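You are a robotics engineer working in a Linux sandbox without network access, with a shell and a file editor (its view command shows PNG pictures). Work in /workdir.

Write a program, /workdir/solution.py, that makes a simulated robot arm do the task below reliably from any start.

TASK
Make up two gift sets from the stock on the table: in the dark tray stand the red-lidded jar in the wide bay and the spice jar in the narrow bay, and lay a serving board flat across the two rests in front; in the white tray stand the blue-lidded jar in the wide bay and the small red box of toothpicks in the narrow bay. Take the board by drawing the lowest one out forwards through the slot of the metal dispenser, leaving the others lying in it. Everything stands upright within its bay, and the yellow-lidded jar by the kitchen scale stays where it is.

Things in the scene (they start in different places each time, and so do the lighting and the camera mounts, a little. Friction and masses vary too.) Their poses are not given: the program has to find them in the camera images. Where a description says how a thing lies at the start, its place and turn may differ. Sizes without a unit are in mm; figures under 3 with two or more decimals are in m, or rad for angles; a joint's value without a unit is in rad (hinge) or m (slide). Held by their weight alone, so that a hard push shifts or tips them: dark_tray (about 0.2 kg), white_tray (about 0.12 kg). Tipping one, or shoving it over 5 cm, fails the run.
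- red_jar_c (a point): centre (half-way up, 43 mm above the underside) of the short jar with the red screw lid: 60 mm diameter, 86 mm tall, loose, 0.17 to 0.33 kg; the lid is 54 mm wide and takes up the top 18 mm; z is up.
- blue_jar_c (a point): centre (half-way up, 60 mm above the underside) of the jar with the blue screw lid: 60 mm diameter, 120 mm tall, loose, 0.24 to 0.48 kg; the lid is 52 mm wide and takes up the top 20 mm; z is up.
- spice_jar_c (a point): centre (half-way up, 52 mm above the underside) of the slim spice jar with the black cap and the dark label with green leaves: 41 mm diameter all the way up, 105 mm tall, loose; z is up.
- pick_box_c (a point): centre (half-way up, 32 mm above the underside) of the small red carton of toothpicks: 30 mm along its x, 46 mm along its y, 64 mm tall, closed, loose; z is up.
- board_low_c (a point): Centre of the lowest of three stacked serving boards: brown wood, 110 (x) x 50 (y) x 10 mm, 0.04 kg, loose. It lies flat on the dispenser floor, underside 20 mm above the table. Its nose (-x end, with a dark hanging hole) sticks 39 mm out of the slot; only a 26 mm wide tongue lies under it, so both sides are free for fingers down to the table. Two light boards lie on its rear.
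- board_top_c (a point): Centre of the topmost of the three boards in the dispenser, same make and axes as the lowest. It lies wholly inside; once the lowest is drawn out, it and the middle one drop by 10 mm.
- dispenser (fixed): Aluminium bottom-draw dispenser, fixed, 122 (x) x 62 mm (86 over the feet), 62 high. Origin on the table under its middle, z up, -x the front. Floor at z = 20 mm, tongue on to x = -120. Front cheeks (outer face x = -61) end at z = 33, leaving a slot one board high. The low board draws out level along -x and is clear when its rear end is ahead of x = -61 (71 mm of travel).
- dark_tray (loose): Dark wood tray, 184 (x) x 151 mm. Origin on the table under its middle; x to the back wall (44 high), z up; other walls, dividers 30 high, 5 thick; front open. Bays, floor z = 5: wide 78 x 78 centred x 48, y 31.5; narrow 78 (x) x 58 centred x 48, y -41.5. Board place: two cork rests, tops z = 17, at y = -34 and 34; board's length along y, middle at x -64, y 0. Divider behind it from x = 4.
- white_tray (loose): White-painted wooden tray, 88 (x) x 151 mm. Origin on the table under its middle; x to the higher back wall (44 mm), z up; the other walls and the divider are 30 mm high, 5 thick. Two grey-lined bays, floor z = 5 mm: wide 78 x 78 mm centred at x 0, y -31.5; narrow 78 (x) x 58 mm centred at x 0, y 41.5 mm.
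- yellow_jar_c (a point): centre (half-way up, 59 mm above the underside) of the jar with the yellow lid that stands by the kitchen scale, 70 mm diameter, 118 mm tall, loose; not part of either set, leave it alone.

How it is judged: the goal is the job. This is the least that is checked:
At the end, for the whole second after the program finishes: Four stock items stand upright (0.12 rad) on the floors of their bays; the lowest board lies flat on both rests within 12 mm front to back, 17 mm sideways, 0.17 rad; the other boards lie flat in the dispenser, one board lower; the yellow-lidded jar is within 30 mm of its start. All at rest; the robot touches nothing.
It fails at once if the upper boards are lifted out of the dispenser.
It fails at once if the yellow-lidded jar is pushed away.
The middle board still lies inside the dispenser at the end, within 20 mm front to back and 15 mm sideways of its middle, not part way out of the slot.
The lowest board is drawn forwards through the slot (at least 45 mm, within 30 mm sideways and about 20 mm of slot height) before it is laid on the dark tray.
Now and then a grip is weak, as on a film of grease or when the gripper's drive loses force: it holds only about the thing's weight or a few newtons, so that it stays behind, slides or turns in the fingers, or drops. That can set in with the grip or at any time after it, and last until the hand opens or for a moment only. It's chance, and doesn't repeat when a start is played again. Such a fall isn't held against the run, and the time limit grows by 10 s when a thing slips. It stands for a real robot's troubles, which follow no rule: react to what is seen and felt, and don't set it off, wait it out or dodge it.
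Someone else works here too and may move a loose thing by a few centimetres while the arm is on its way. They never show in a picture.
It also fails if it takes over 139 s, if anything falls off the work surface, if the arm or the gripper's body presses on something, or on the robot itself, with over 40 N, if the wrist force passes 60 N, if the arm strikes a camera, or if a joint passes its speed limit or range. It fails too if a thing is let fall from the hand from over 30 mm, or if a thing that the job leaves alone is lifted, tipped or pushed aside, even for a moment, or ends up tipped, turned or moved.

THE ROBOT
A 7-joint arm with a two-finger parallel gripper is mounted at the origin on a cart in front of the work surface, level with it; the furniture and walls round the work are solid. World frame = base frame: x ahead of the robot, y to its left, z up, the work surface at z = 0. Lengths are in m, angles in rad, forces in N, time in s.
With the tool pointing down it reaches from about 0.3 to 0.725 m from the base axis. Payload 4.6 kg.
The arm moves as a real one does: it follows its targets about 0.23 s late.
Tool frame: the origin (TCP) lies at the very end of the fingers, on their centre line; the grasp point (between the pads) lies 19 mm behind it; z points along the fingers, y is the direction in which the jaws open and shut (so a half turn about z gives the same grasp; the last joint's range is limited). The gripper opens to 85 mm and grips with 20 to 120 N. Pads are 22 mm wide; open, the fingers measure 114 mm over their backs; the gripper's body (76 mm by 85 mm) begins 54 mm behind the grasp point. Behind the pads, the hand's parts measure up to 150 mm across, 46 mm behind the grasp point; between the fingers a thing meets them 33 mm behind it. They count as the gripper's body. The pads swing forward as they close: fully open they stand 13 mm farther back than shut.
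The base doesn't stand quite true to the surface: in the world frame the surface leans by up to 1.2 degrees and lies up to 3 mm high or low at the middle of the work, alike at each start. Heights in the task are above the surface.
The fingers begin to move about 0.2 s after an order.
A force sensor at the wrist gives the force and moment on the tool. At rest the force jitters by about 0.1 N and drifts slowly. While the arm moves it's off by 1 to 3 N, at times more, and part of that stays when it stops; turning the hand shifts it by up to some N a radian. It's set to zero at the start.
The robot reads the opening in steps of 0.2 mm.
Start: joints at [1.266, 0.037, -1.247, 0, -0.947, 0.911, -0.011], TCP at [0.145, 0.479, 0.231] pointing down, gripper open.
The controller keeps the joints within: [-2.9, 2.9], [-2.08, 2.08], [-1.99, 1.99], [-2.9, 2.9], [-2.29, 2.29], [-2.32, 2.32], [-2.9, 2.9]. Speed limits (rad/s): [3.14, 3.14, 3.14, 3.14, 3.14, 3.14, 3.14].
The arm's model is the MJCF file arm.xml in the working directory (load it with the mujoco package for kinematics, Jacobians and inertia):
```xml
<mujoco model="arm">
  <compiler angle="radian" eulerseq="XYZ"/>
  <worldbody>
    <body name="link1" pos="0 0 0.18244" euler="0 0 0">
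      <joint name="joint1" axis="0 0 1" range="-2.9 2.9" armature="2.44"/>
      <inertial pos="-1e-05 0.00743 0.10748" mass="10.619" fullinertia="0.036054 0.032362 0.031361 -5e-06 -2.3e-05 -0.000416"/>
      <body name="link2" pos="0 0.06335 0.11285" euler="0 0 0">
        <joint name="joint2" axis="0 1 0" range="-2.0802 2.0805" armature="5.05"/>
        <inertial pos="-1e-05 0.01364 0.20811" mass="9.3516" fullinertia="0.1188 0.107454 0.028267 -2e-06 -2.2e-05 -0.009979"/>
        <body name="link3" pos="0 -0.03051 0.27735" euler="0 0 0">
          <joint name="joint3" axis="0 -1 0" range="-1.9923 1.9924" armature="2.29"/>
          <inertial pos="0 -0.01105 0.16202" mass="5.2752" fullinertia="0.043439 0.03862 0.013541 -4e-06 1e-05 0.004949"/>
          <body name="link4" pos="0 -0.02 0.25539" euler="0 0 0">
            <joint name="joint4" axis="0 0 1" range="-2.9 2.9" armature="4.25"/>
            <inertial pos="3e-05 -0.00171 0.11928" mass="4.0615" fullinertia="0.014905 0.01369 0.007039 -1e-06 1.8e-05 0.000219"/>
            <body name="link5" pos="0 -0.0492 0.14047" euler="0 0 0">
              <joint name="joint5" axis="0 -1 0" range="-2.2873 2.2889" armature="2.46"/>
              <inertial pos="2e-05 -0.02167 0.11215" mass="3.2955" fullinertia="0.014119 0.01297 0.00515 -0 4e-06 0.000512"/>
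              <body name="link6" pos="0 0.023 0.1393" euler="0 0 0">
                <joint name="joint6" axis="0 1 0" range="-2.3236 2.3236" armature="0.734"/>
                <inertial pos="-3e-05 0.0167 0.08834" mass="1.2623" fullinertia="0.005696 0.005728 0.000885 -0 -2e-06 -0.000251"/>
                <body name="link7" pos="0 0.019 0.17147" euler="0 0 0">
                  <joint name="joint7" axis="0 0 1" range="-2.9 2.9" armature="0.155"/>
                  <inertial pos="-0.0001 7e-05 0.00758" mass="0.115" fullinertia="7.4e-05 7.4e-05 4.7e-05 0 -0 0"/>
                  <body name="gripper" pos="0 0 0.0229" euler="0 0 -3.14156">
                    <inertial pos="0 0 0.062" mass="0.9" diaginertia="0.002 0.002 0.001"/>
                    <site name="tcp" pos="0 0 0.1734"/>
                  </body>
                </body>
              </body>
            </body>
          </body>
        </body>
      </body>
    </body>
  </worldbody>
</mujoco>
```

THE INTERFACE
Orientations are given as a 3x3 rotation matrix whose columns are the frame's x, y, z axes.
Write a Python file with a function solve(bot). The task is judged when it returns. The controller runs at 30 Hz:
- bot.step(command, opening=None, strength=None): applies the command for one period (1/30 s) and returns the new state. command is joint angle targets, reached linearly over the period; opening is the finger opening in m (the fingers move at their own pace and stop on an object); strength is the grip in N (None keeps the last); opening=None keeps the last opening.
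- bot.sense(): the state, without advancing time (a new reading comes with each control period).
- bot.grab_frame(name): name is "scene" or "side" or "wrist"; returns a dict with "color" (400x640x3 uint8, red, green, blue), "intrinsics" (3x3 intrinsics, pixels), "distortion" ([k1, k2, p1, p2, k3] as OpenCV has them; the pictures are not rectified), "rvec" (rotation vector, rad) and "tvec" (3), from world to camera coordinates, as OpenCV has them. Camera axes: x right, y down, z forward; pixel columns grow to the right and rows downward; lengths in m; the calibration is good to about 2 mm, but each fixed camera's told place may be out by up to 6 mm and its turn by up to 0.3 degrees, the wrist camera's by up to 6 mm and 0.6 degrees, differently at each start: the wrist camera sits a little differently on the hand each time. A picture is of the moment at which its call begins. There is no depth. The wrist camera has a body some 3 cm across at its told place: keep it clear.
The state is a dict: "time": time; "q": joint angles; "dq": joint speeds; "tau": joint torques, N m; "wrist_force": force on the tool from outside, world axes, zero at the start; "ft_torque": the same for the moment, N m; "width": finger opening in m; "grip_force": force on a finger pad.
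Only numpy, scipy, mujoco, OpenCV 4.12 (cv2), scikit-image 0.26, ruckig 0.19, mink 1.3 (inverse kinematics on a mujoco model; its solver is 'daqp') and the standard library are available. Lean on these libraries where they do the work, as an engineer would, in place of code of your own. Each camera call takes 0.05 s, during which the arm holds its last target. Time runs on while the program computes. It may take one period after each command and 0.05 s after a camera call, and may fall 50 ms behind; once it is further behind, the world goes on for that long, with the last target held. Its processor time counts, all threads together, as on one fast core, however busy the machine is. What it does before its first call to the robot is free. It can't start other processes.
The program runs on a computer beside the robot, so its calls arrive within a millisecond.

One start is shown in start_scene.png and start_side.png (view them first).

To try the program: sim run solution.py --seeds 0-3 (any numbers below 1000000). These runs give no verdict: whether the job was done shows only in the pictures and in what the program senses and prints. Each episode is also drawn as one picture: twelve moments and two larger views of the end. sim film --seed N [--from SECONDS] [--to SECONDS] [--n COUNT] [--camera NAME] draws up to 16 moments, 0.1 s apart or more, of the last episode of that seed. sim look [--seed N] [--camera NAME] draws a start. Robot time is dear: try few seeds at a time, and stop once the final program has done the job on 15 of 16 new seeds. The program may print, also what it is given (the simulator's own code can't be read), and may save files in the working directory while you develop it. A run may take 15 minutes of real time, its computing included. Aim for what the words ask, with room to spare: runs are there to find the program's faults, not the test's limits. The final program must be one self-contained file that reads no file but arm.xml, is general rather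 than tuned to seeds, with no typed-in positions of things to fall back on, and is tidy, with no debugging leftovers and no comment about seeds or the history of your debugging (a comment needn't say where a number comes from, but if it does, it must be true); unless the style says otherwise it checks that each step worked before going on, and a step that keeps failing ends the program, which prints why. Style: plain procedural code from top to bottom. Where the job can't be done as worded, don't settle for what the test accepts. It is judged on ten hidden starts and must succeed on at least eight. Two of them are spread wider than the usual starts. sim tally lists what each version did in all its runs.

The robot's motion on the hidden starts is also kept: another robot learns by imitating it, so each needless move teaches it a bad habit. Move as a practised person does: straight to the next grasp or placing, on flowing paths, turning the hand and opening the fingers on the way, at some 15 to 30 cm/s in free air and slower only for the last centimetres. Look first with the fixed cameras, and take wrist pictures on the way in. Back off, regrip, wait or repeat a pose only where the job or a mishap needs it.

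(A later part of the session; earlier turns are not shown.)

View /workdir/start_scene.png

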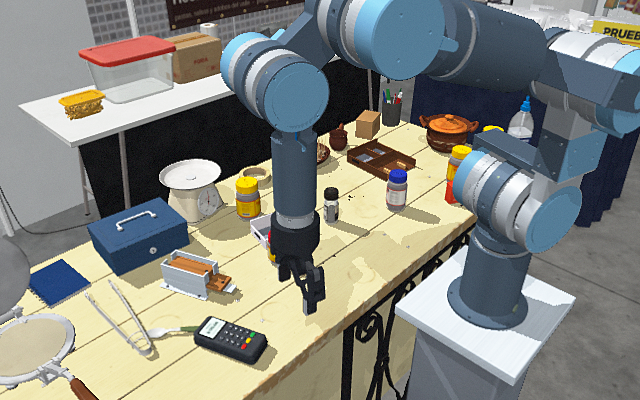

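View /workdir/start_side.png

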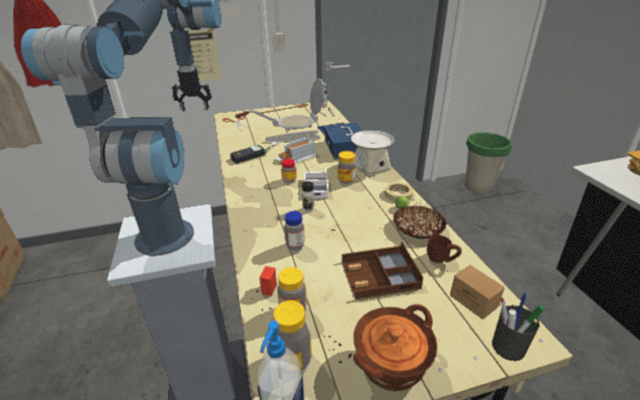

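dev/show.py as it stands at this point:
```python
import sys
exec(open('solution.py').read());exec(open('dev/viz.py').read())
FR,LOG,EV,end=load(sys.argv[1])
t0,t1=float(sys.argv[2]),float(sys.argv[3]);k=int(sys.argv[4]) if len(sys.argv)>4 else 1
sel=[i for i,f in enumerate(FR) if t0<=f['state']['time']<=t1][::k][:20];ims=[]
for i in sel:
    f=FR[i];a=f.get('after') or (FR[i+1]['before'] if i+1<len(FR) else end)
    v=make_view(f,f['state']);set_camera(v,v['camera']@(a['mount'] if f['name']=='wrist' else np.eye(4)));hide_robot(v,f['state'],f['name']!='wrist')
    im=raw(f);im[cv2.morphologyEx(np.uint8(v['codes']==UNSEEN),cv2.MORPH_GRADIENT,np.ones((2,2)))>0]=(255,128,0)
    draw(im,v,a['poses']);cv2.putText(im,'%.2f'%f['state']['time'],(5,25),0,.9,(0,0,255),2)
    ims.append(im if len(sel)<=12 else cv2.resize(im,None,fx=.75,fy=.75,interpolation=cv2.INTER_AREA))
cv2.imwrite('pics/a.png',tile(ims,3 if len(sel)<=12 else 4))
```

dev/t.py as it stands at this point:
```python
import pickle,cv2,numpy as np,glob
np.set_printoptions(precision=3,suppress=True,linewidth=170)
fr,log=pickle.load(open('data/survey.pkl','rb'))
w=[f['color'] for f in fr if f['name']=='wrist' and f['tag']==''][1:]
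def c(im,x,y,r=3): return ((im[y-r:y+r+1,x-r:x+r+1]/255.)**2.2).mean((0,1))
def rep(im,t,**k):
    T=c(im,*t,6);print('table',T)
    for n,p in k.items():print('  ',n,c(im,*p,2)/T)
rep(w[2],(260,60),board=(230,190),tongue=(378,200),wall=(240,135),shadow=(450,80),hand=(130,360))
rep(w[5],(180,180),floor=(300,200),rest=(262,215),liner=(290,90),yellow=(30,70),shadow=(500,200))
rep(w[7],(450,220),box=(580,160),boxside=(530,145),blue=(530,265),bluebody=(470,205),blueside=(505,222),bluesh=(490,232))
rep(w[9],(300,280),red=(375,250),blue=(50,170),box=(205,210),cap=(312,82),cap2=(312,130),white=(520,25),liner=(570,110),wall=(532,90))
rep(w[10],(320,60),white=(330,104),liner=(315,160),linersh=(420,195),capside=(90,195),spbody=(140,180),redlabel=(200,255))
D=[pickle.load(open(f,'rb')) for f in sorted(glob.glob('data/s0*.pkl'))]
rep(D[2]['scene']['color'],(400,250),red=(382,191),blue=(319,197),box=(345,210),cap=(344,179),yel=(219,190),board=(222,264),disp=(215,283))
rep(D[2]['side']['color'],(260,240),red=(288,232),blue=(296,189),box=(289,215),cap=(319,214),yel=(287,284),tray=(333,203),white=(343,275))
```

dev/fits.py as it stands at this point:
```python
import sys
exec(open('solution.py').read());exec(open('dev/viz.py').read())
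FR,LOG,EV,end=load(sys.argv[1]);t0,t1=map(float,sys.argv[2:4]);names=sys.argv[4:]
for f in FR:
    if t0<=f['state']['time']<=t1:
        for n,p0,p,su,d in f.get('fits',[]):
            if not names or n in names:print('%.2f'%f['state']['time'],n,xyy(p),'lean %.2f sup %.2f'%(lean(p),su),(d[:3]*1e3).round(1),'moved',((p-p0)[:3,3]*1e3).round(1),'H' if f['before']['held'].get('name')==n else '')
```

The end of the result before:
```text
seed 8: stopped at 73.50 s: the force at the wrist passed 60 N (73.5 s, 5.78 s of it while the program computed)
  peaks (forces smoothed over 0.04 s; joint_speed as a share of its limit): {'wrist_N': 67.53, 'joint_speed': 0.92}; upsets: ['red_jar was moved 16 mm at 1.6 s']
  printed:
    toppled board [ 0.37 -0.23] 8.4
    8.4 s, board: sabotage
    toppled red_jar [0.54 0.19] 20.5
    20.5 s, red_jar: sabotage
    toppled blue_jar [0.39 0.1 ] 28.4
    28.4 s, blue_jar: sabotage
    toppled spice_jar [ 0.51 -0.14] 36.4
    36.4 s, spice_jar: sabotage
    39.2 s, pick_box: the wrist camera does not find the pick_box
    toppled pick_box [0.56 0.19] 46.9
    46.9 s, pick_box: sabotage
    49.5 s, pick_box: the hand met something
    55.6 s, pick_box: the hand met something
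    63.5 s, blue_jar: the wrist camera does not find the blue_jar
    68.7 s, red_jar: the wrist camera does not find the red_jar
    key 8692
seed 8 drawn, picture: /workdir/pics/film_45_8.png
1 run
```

```bash
cd /workdir && sim film --seed 8 --from 19 --to 52 --n 16 --camera side; python dev/show.py 8692 20.4 22.6 2
```

```text
picture: /workdir/pics/part_0_8.png
```

View /workdir/pics/part_0_8.png

View /workdir/pics/a.png

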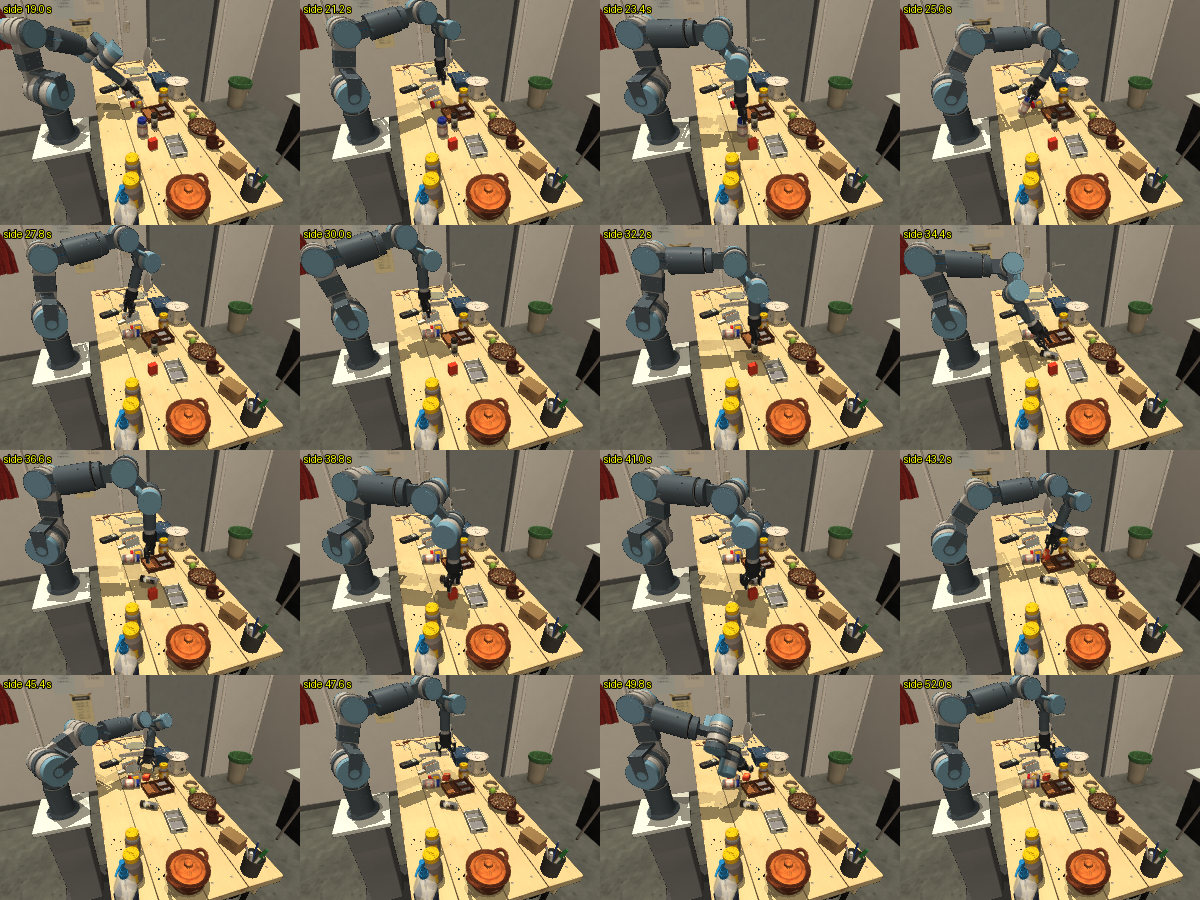

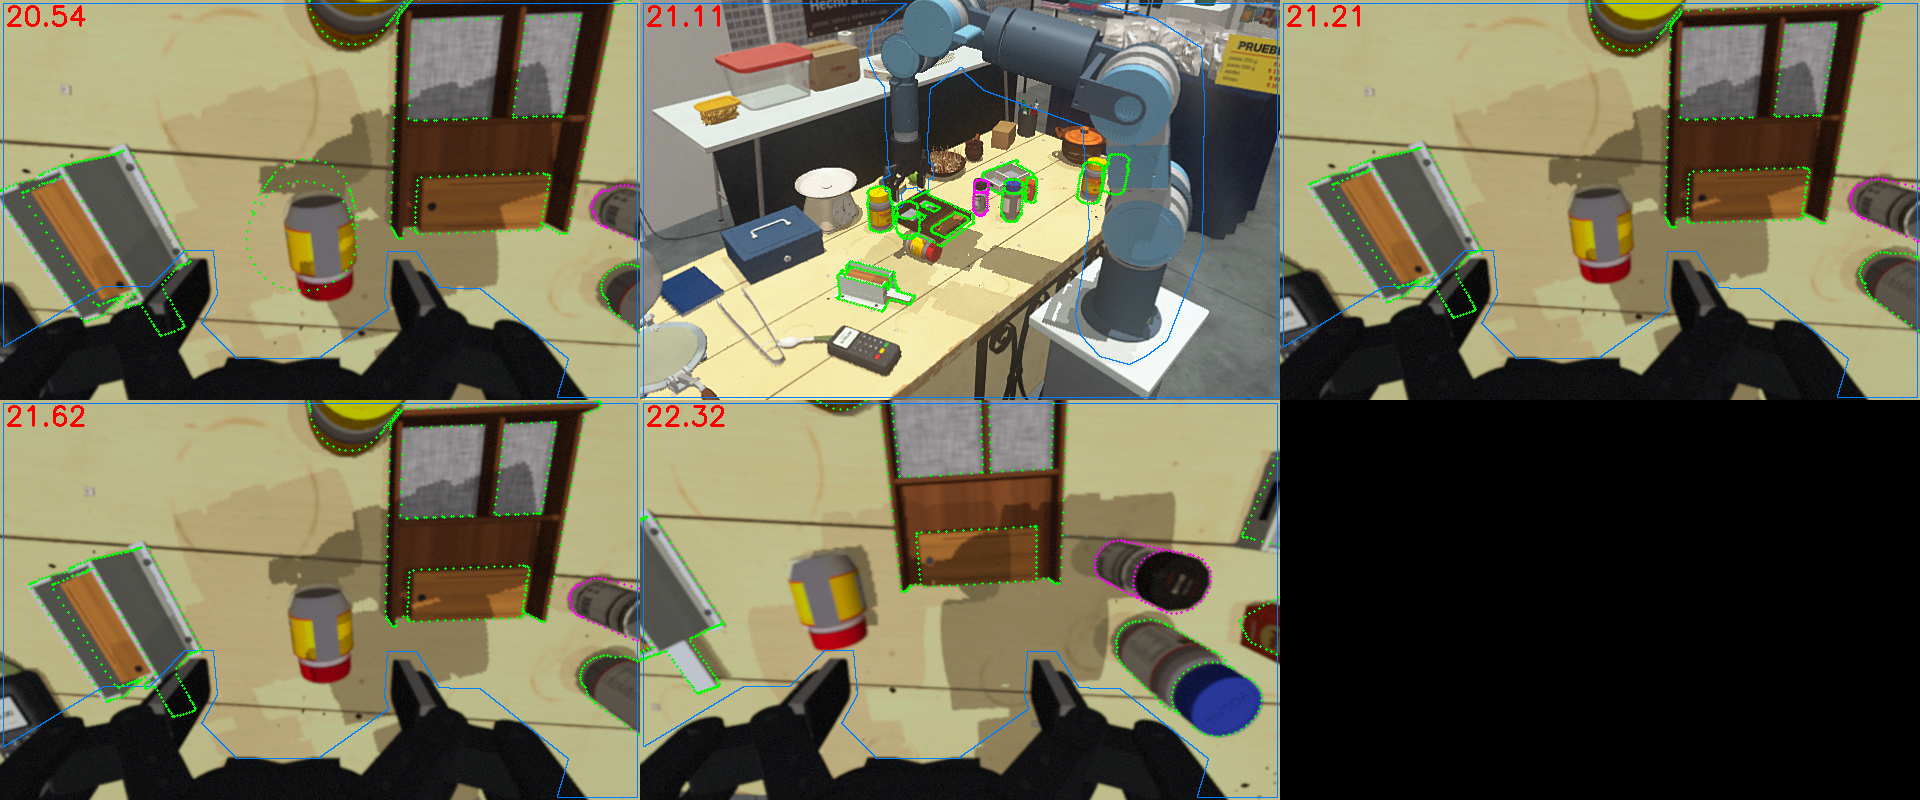

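```bash
cd /workdir && cp data/run_8692.pkl data/run_sabA.pkl; cat > dev/fall.py <<'E'
import sys
exec(open('solution.py').read());exec(open('dev/viz.py').read())
ims=[]
for key in sys.argv[1:]:
  FR,LOG,EV,end=load(key)
  sc=[i for i,f in enumerate(FR) if f['name']=='scene'];last=-9
  class B:
    def sense(s):return FR[s.i]['state']
    def grab_frame(s,n):
        while FR[s.i]['name']!=n:s.i+=1
        f=FR[s.i];s.i=min(s.i+(n!='wrist'),len(FR)-1);return f
  b=B();robot.clear();poses.clear();seen.clear();robot.update(bot=b,mount=end['mount'],mounts=[0]*7,leaning=set(),state=FR[0]['state'])
  for i in sc[:2]:b.i=i;survey()
  for i in sc[2:]:
    fs=FR[i+2].get('fits') if i+2<len(FR) else None
    if not fs or FR[i]['state']['time']<last+1.5:continue
    last=FR[i]['state']['time'];n=fs[0][0];poses.update(FR[i]['before']['poses']);b.i=i
    t=time.process_time();relocate(n);t=time.process_time()-t
    p=poses[n];v=view_of(FR[i+2],end['mount']);print(key,'%.1f'%last,n,xyy(p),'lean %.2f'%lean(p),'%.2fs'%t,robot['leaning'],'sup %.2f'%fit(n,p,[v],poses,ANY_WAY*1e-3,reaches=(4,))[1])
    im=draw(raw(FR[i+2]),v,{n:p});cv2.putText(im,'%.1f %s'%(last,n),(5,25),0,.9,(0,0,255),2);ims.append(im if len(sys.argv)<3 else cv2.resize(im,None,fx=.6,fy=.6,interpolation=cv2.INTER_AREA))
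cv2.imwrite('pics/a.png',tile(ims,3 if len(sys.argv)<3 else 5))
E
python dev/fall.py sabA; python dev/fits.py sabA 21.1 21.5 red_jar
```

View /workdir/pics/a.png

```text
sabA 9.3 board [ 368.8 -230.     0.    97. ] lean 0.00 0.24s set() sup 0.96
sabA 21.1 red_jar [788.1 231.2  77.3 -12.8] lean 1.92 0.34s {'red_jar'} sup 0.00
sabA 28.5 blue_jar [426.8 157.7  26.5  14.5] lean 1.76 0.32s {'blue_jar', 'red_jar'} sup 0.58
sabA 36.9 spice_jar [474.6 105.9  27.  147.7] lean 1.46 0.37s {'blue_jar', 'spice_jar', 'red_jar'} sup 0.00
sabA 40.1 pick_box [ 475.5 -264.2    8.1  101.4] lean 0.02 0.54s {'spice_jar', 'blue_jar', 'red_jar', 'pick_box'} sup 0.94
sabA 47.5 pick_box [580.4 228.4   7.3 -92.4] lean 1.36 0.55s {'spice_jar', 'blue_jar', 'red_jar', 'pick_box'} sup 0.94
sabA 51.4 pick_box [580.7 226.4  13.9  71.8] lean 1.24 0.54s {'spice_jar', 'blue_jar', 'red_jar', 'pick_box'} sup 0.90
sabA 53.5 pick_box [423.1 220.7  25.6 167.1] lean 1.49 1.05s {'spice_jar', 'blue_jar', 'red_jar', 'pick_box'} sup 0.00
sabA 65.8 blue_jar [ 361.6  516.6   -0.2 -177. ] lean 1.32 0.32s {'spice_jar', 'blue_jar', 'red_jar', 'pick_box'} sup 0.00
sabA 70.5 red_jar [723.  233.4  62.5  40.9] lean 1.43 1.25s {'spice_jar', 'blue_jar', 'red_jar', 'pick_box'} sup 0.19
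21.21 red_jar [788.8 234.1  79.9 -10.3] lean 2.16 sup 0.33 [3.5 3.  2.9] moved [-2.2  1.  34.4] 
21.21 red_jar [786.7 220.9  84.  -16.9] lean 2.04 sup 0.41 [3.3 3.6 3.6] moved [ -2.1 -13.2   4. ] 
21.21 red_jar [ 779.7  271.9   49.7 -143.7] lean 1.41 sup 0.31 [5.9 2.8 5.1] moved [-21.5  25.2  19.2] 
21.21 red_jar [782.6 261.8  66.7 104.4] lean 1.64 sup 0.44 [3.5 2.4 3.2] moved [  2.9 -10.1  17.1] 
21.21 red_jar [763.5 203.8  45.6  28. ] lean 1.46 sup 0.43 [3.  2.2 2.9] moved [-0.5 -2.2 15.1] 
21.21 red_jar [764.3 198.7  40.7  60.9] lean 1.18 sup 0.41 [3.5 2.7 3.2] moved [ 0.7 -5.1 -4.9] 
21.21 red_jar [779.2 266.7  67.5  56.9] lean 1.63 sup 0.47 [3.1 2.1 2.8] moved [9.8 4.4 7. ] 
21.21 red_jar [789.6 256.4  71.6  53.4] lean 1.72 sup 0.41 [4.5 3.2 3.5] moved [ 10.4 -10.4   4.1] 
21.21 red_jar [788.3 239.2  83.8  10.5] lean 2.21 sup 0.33 [3.7 2.7 2.6] moved [-18.7 -29.9  53.3] 
21.21 red_jar [790.3 222.8  81.3  12.6] lean 1.99 sup 0.49 [3.1 4.2 3.8] moved [  2.  -16.4  -2.6] 
21.21 red_jar [789.  246.4  69.7  29.1] lean 1.68 sup 0.41 [3.3 3.  3.1] moved [ -4.2 -36.2  24.2] 
21.21 red_jar [788.3 245.8  74.3  34.1] lean 1.80 sup 0.47 [4.6 3.8 3.3] moved [-0.7 -0.6  4.7] 
21.21 red_jar [761.3 203.6  49.2  51.8] lean 1.40 sup 0.42 [2.6 1.8 2. ] moved [ -2.8 -14.4 -11.3] 
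21.21 red_jar [763.9 197.2  39.5  74.2] lean 1.19 sup 0.41 [2.8 2.3 2.6] moved [ 2.7 -6.5 -9.7] 
21.21 red_jar [ 747.6  206.    59.3 -115.1] lean 1.62 sup 0.36 [1.7 1.2 1.8] moved [  5.1 -17.7  -1.2] 
21.21 red_jar [ 753.7  196.2   61.1 -133.6] lean 1.61 sup 0.36 [2.4 2.  2.4] moved [ 6.1 -9.8  1.7]
```

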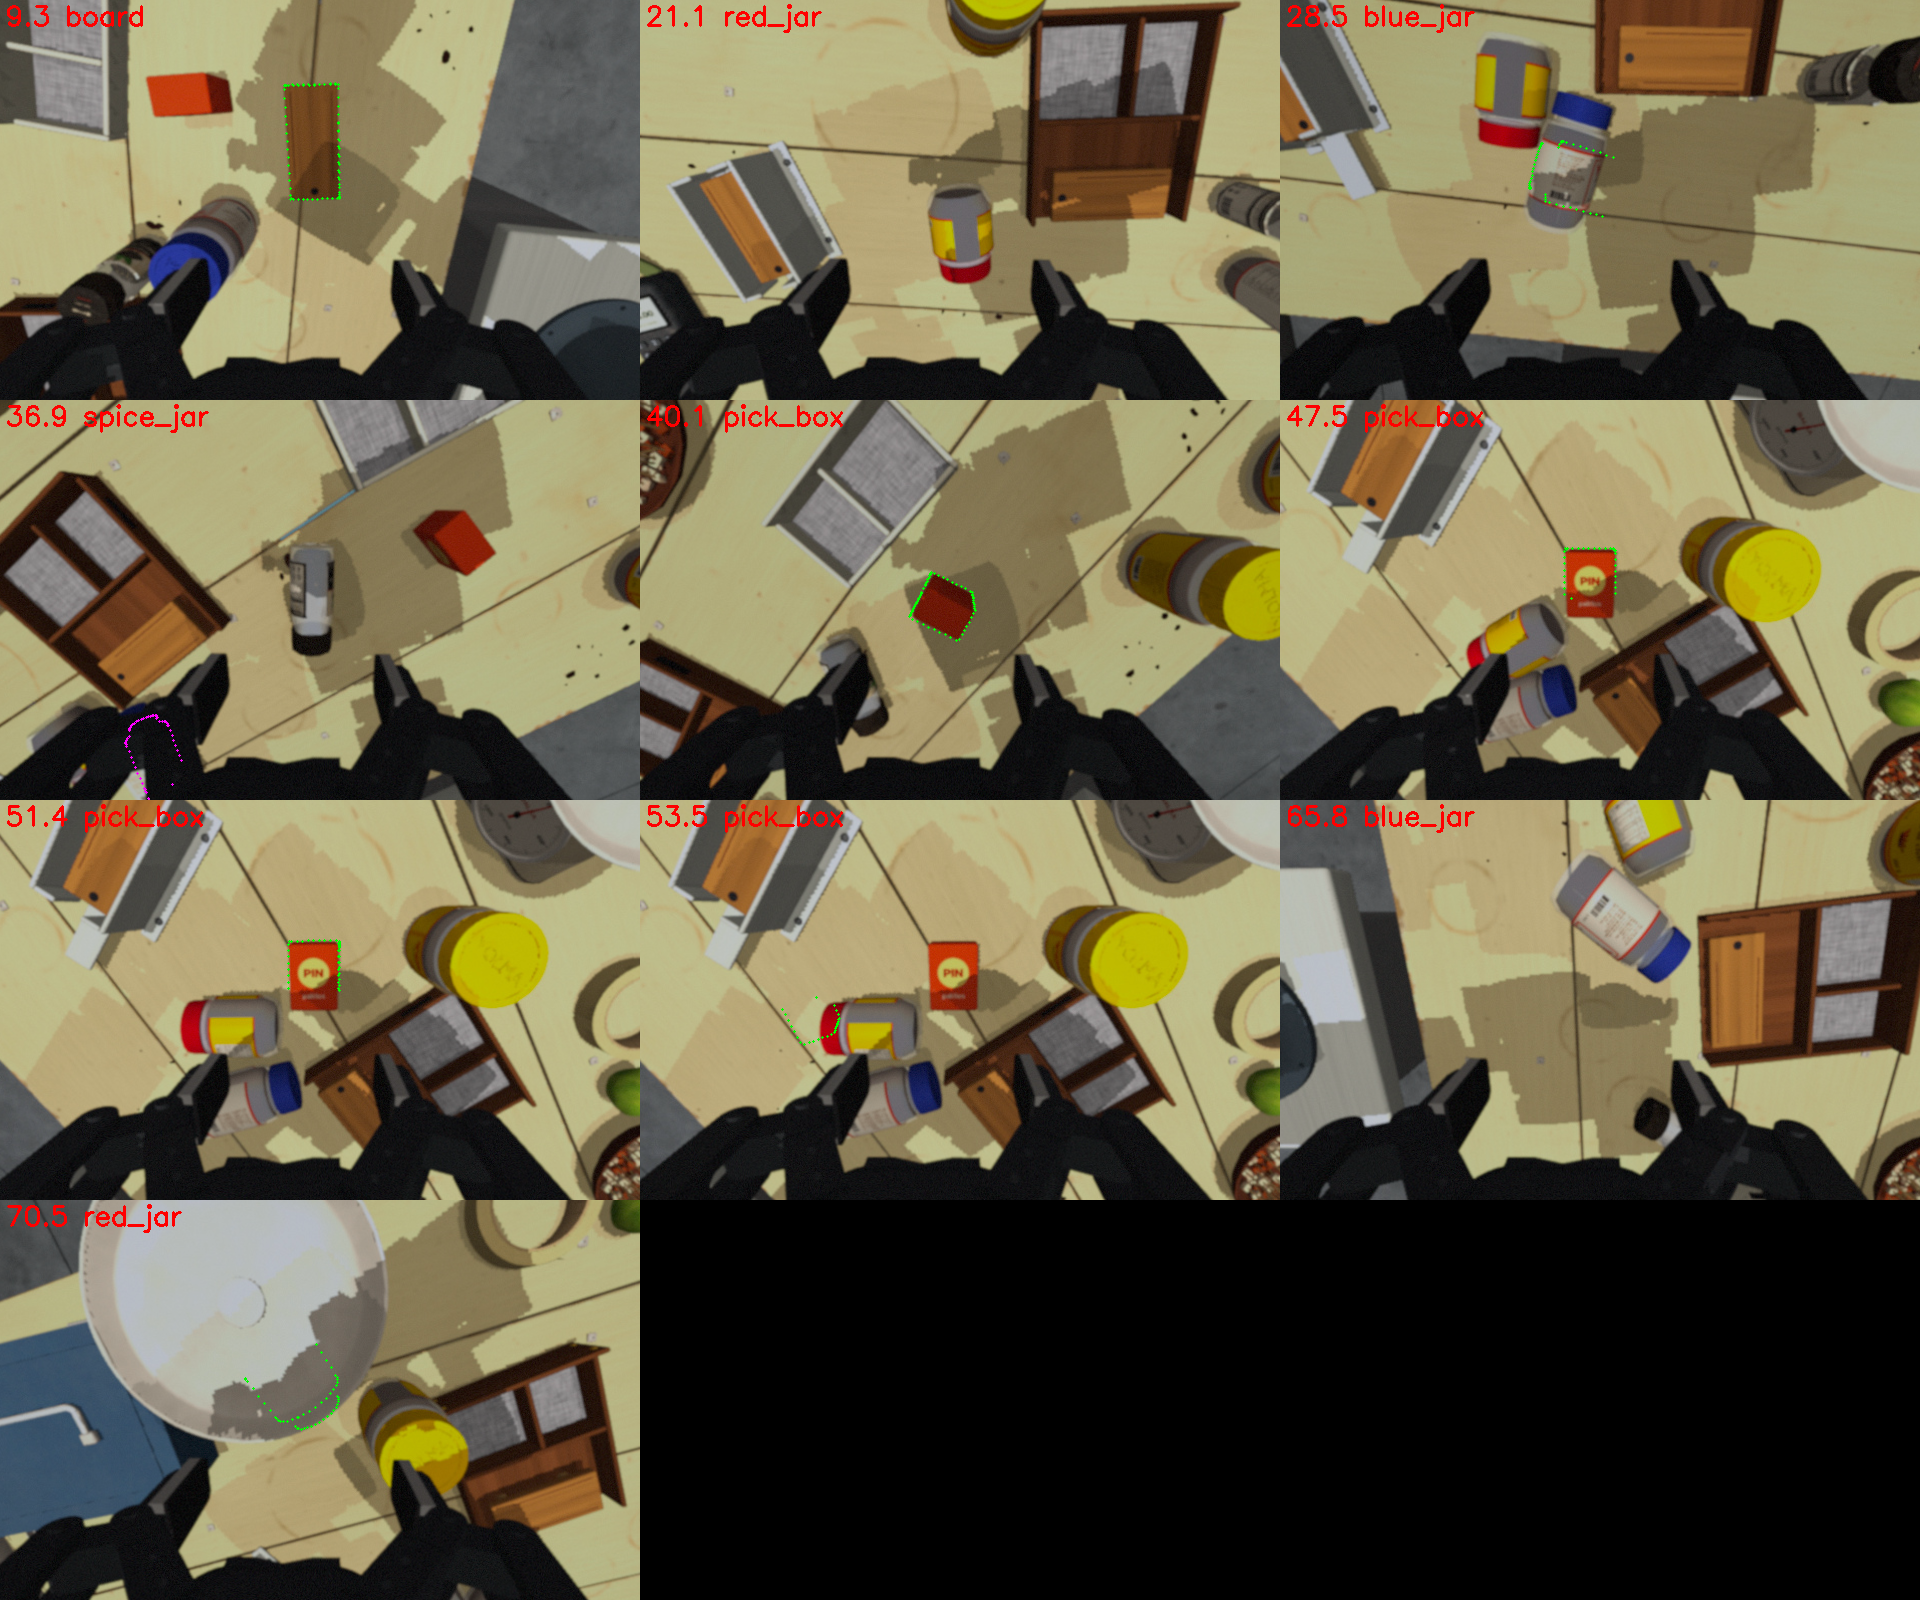

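```bash
cd /workdir && cat > /tmp/t.py <<'E'
s=open('dev/fall.py').read()
s=s.replace("ims=[]\n","""ims=[]
_ff=find_fallen
def find_fallen(name,views,others,near):
    global VV
    if name=='red_jar' and 'VV' not in globals():
        VV=views;cv2.imwrite('pics/b.png',tile([PAL[v['codes']] for v in views],3))
        P=[flat_pose(*near[:2])@p for p in postures(name)];sp=np.arange(-.1,.1,.005)
        for v in ([views[0]],[views[1]],[views[2]],views):
            sc,p=search(name,P,grid(sp,sp,(0,)),v)[0];print(sc,xyy(p),p[:3,2],[colour_scores(name,p,np.zeros((1,3)),[w])[0] for w in views])
        r=_ff(name,views,others,near);print(r[0],[colour_scores(name,r[1],np.zeros((1,3)),[w])[0] for w in views]);sys.exit()
    return _ff(name,views,others,near)
""",1)
exec(s)
E
python /tmp/t.py sabA
```

View /workdir/pics/b.png

```text
sabA 9.3 board [ 368.8 -230.     0.    97. ] lean 0.00 0.29s set() sup 0.96
1.9206733376115233 [ 491.2  195.1   18.5 -179.9] [-0.841 -0.002  0.54 ] [np.float64(1.8257866965399847), np.float64(-1.181680947207333), np.float64(-1.2662630131904116)]
1.3089009221942944 [ 491.3  143.2   18.5 -149.8] [-0.728 -0.423  0.54 ] [np.float64(-1.0557867733986823), np.float64(1.118819338934762), np.float64(-0.9214502874173616)]
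1.0376126740841156 [ 521.2  180.1   18.5 -179.9] [-0.841 -0.002  0.54 ] [np.float64(0.6361985206604004), np.float64(-0.6197093115455803), np.float64(0.4259320961104499)]
1.2939829849222833 [ 521.2  180.1   18.5 -179.9] [-0.841 -0.002  0.54 ] [np.float64(0.6361985206604004), np.float64(-0.6197093115455803), np.float64(0.4259320961104499)]
2.2496910938676797 [np.float64(0.969870924949646), np.float64(1.5942931175231934), np.float64(0.0)]
```

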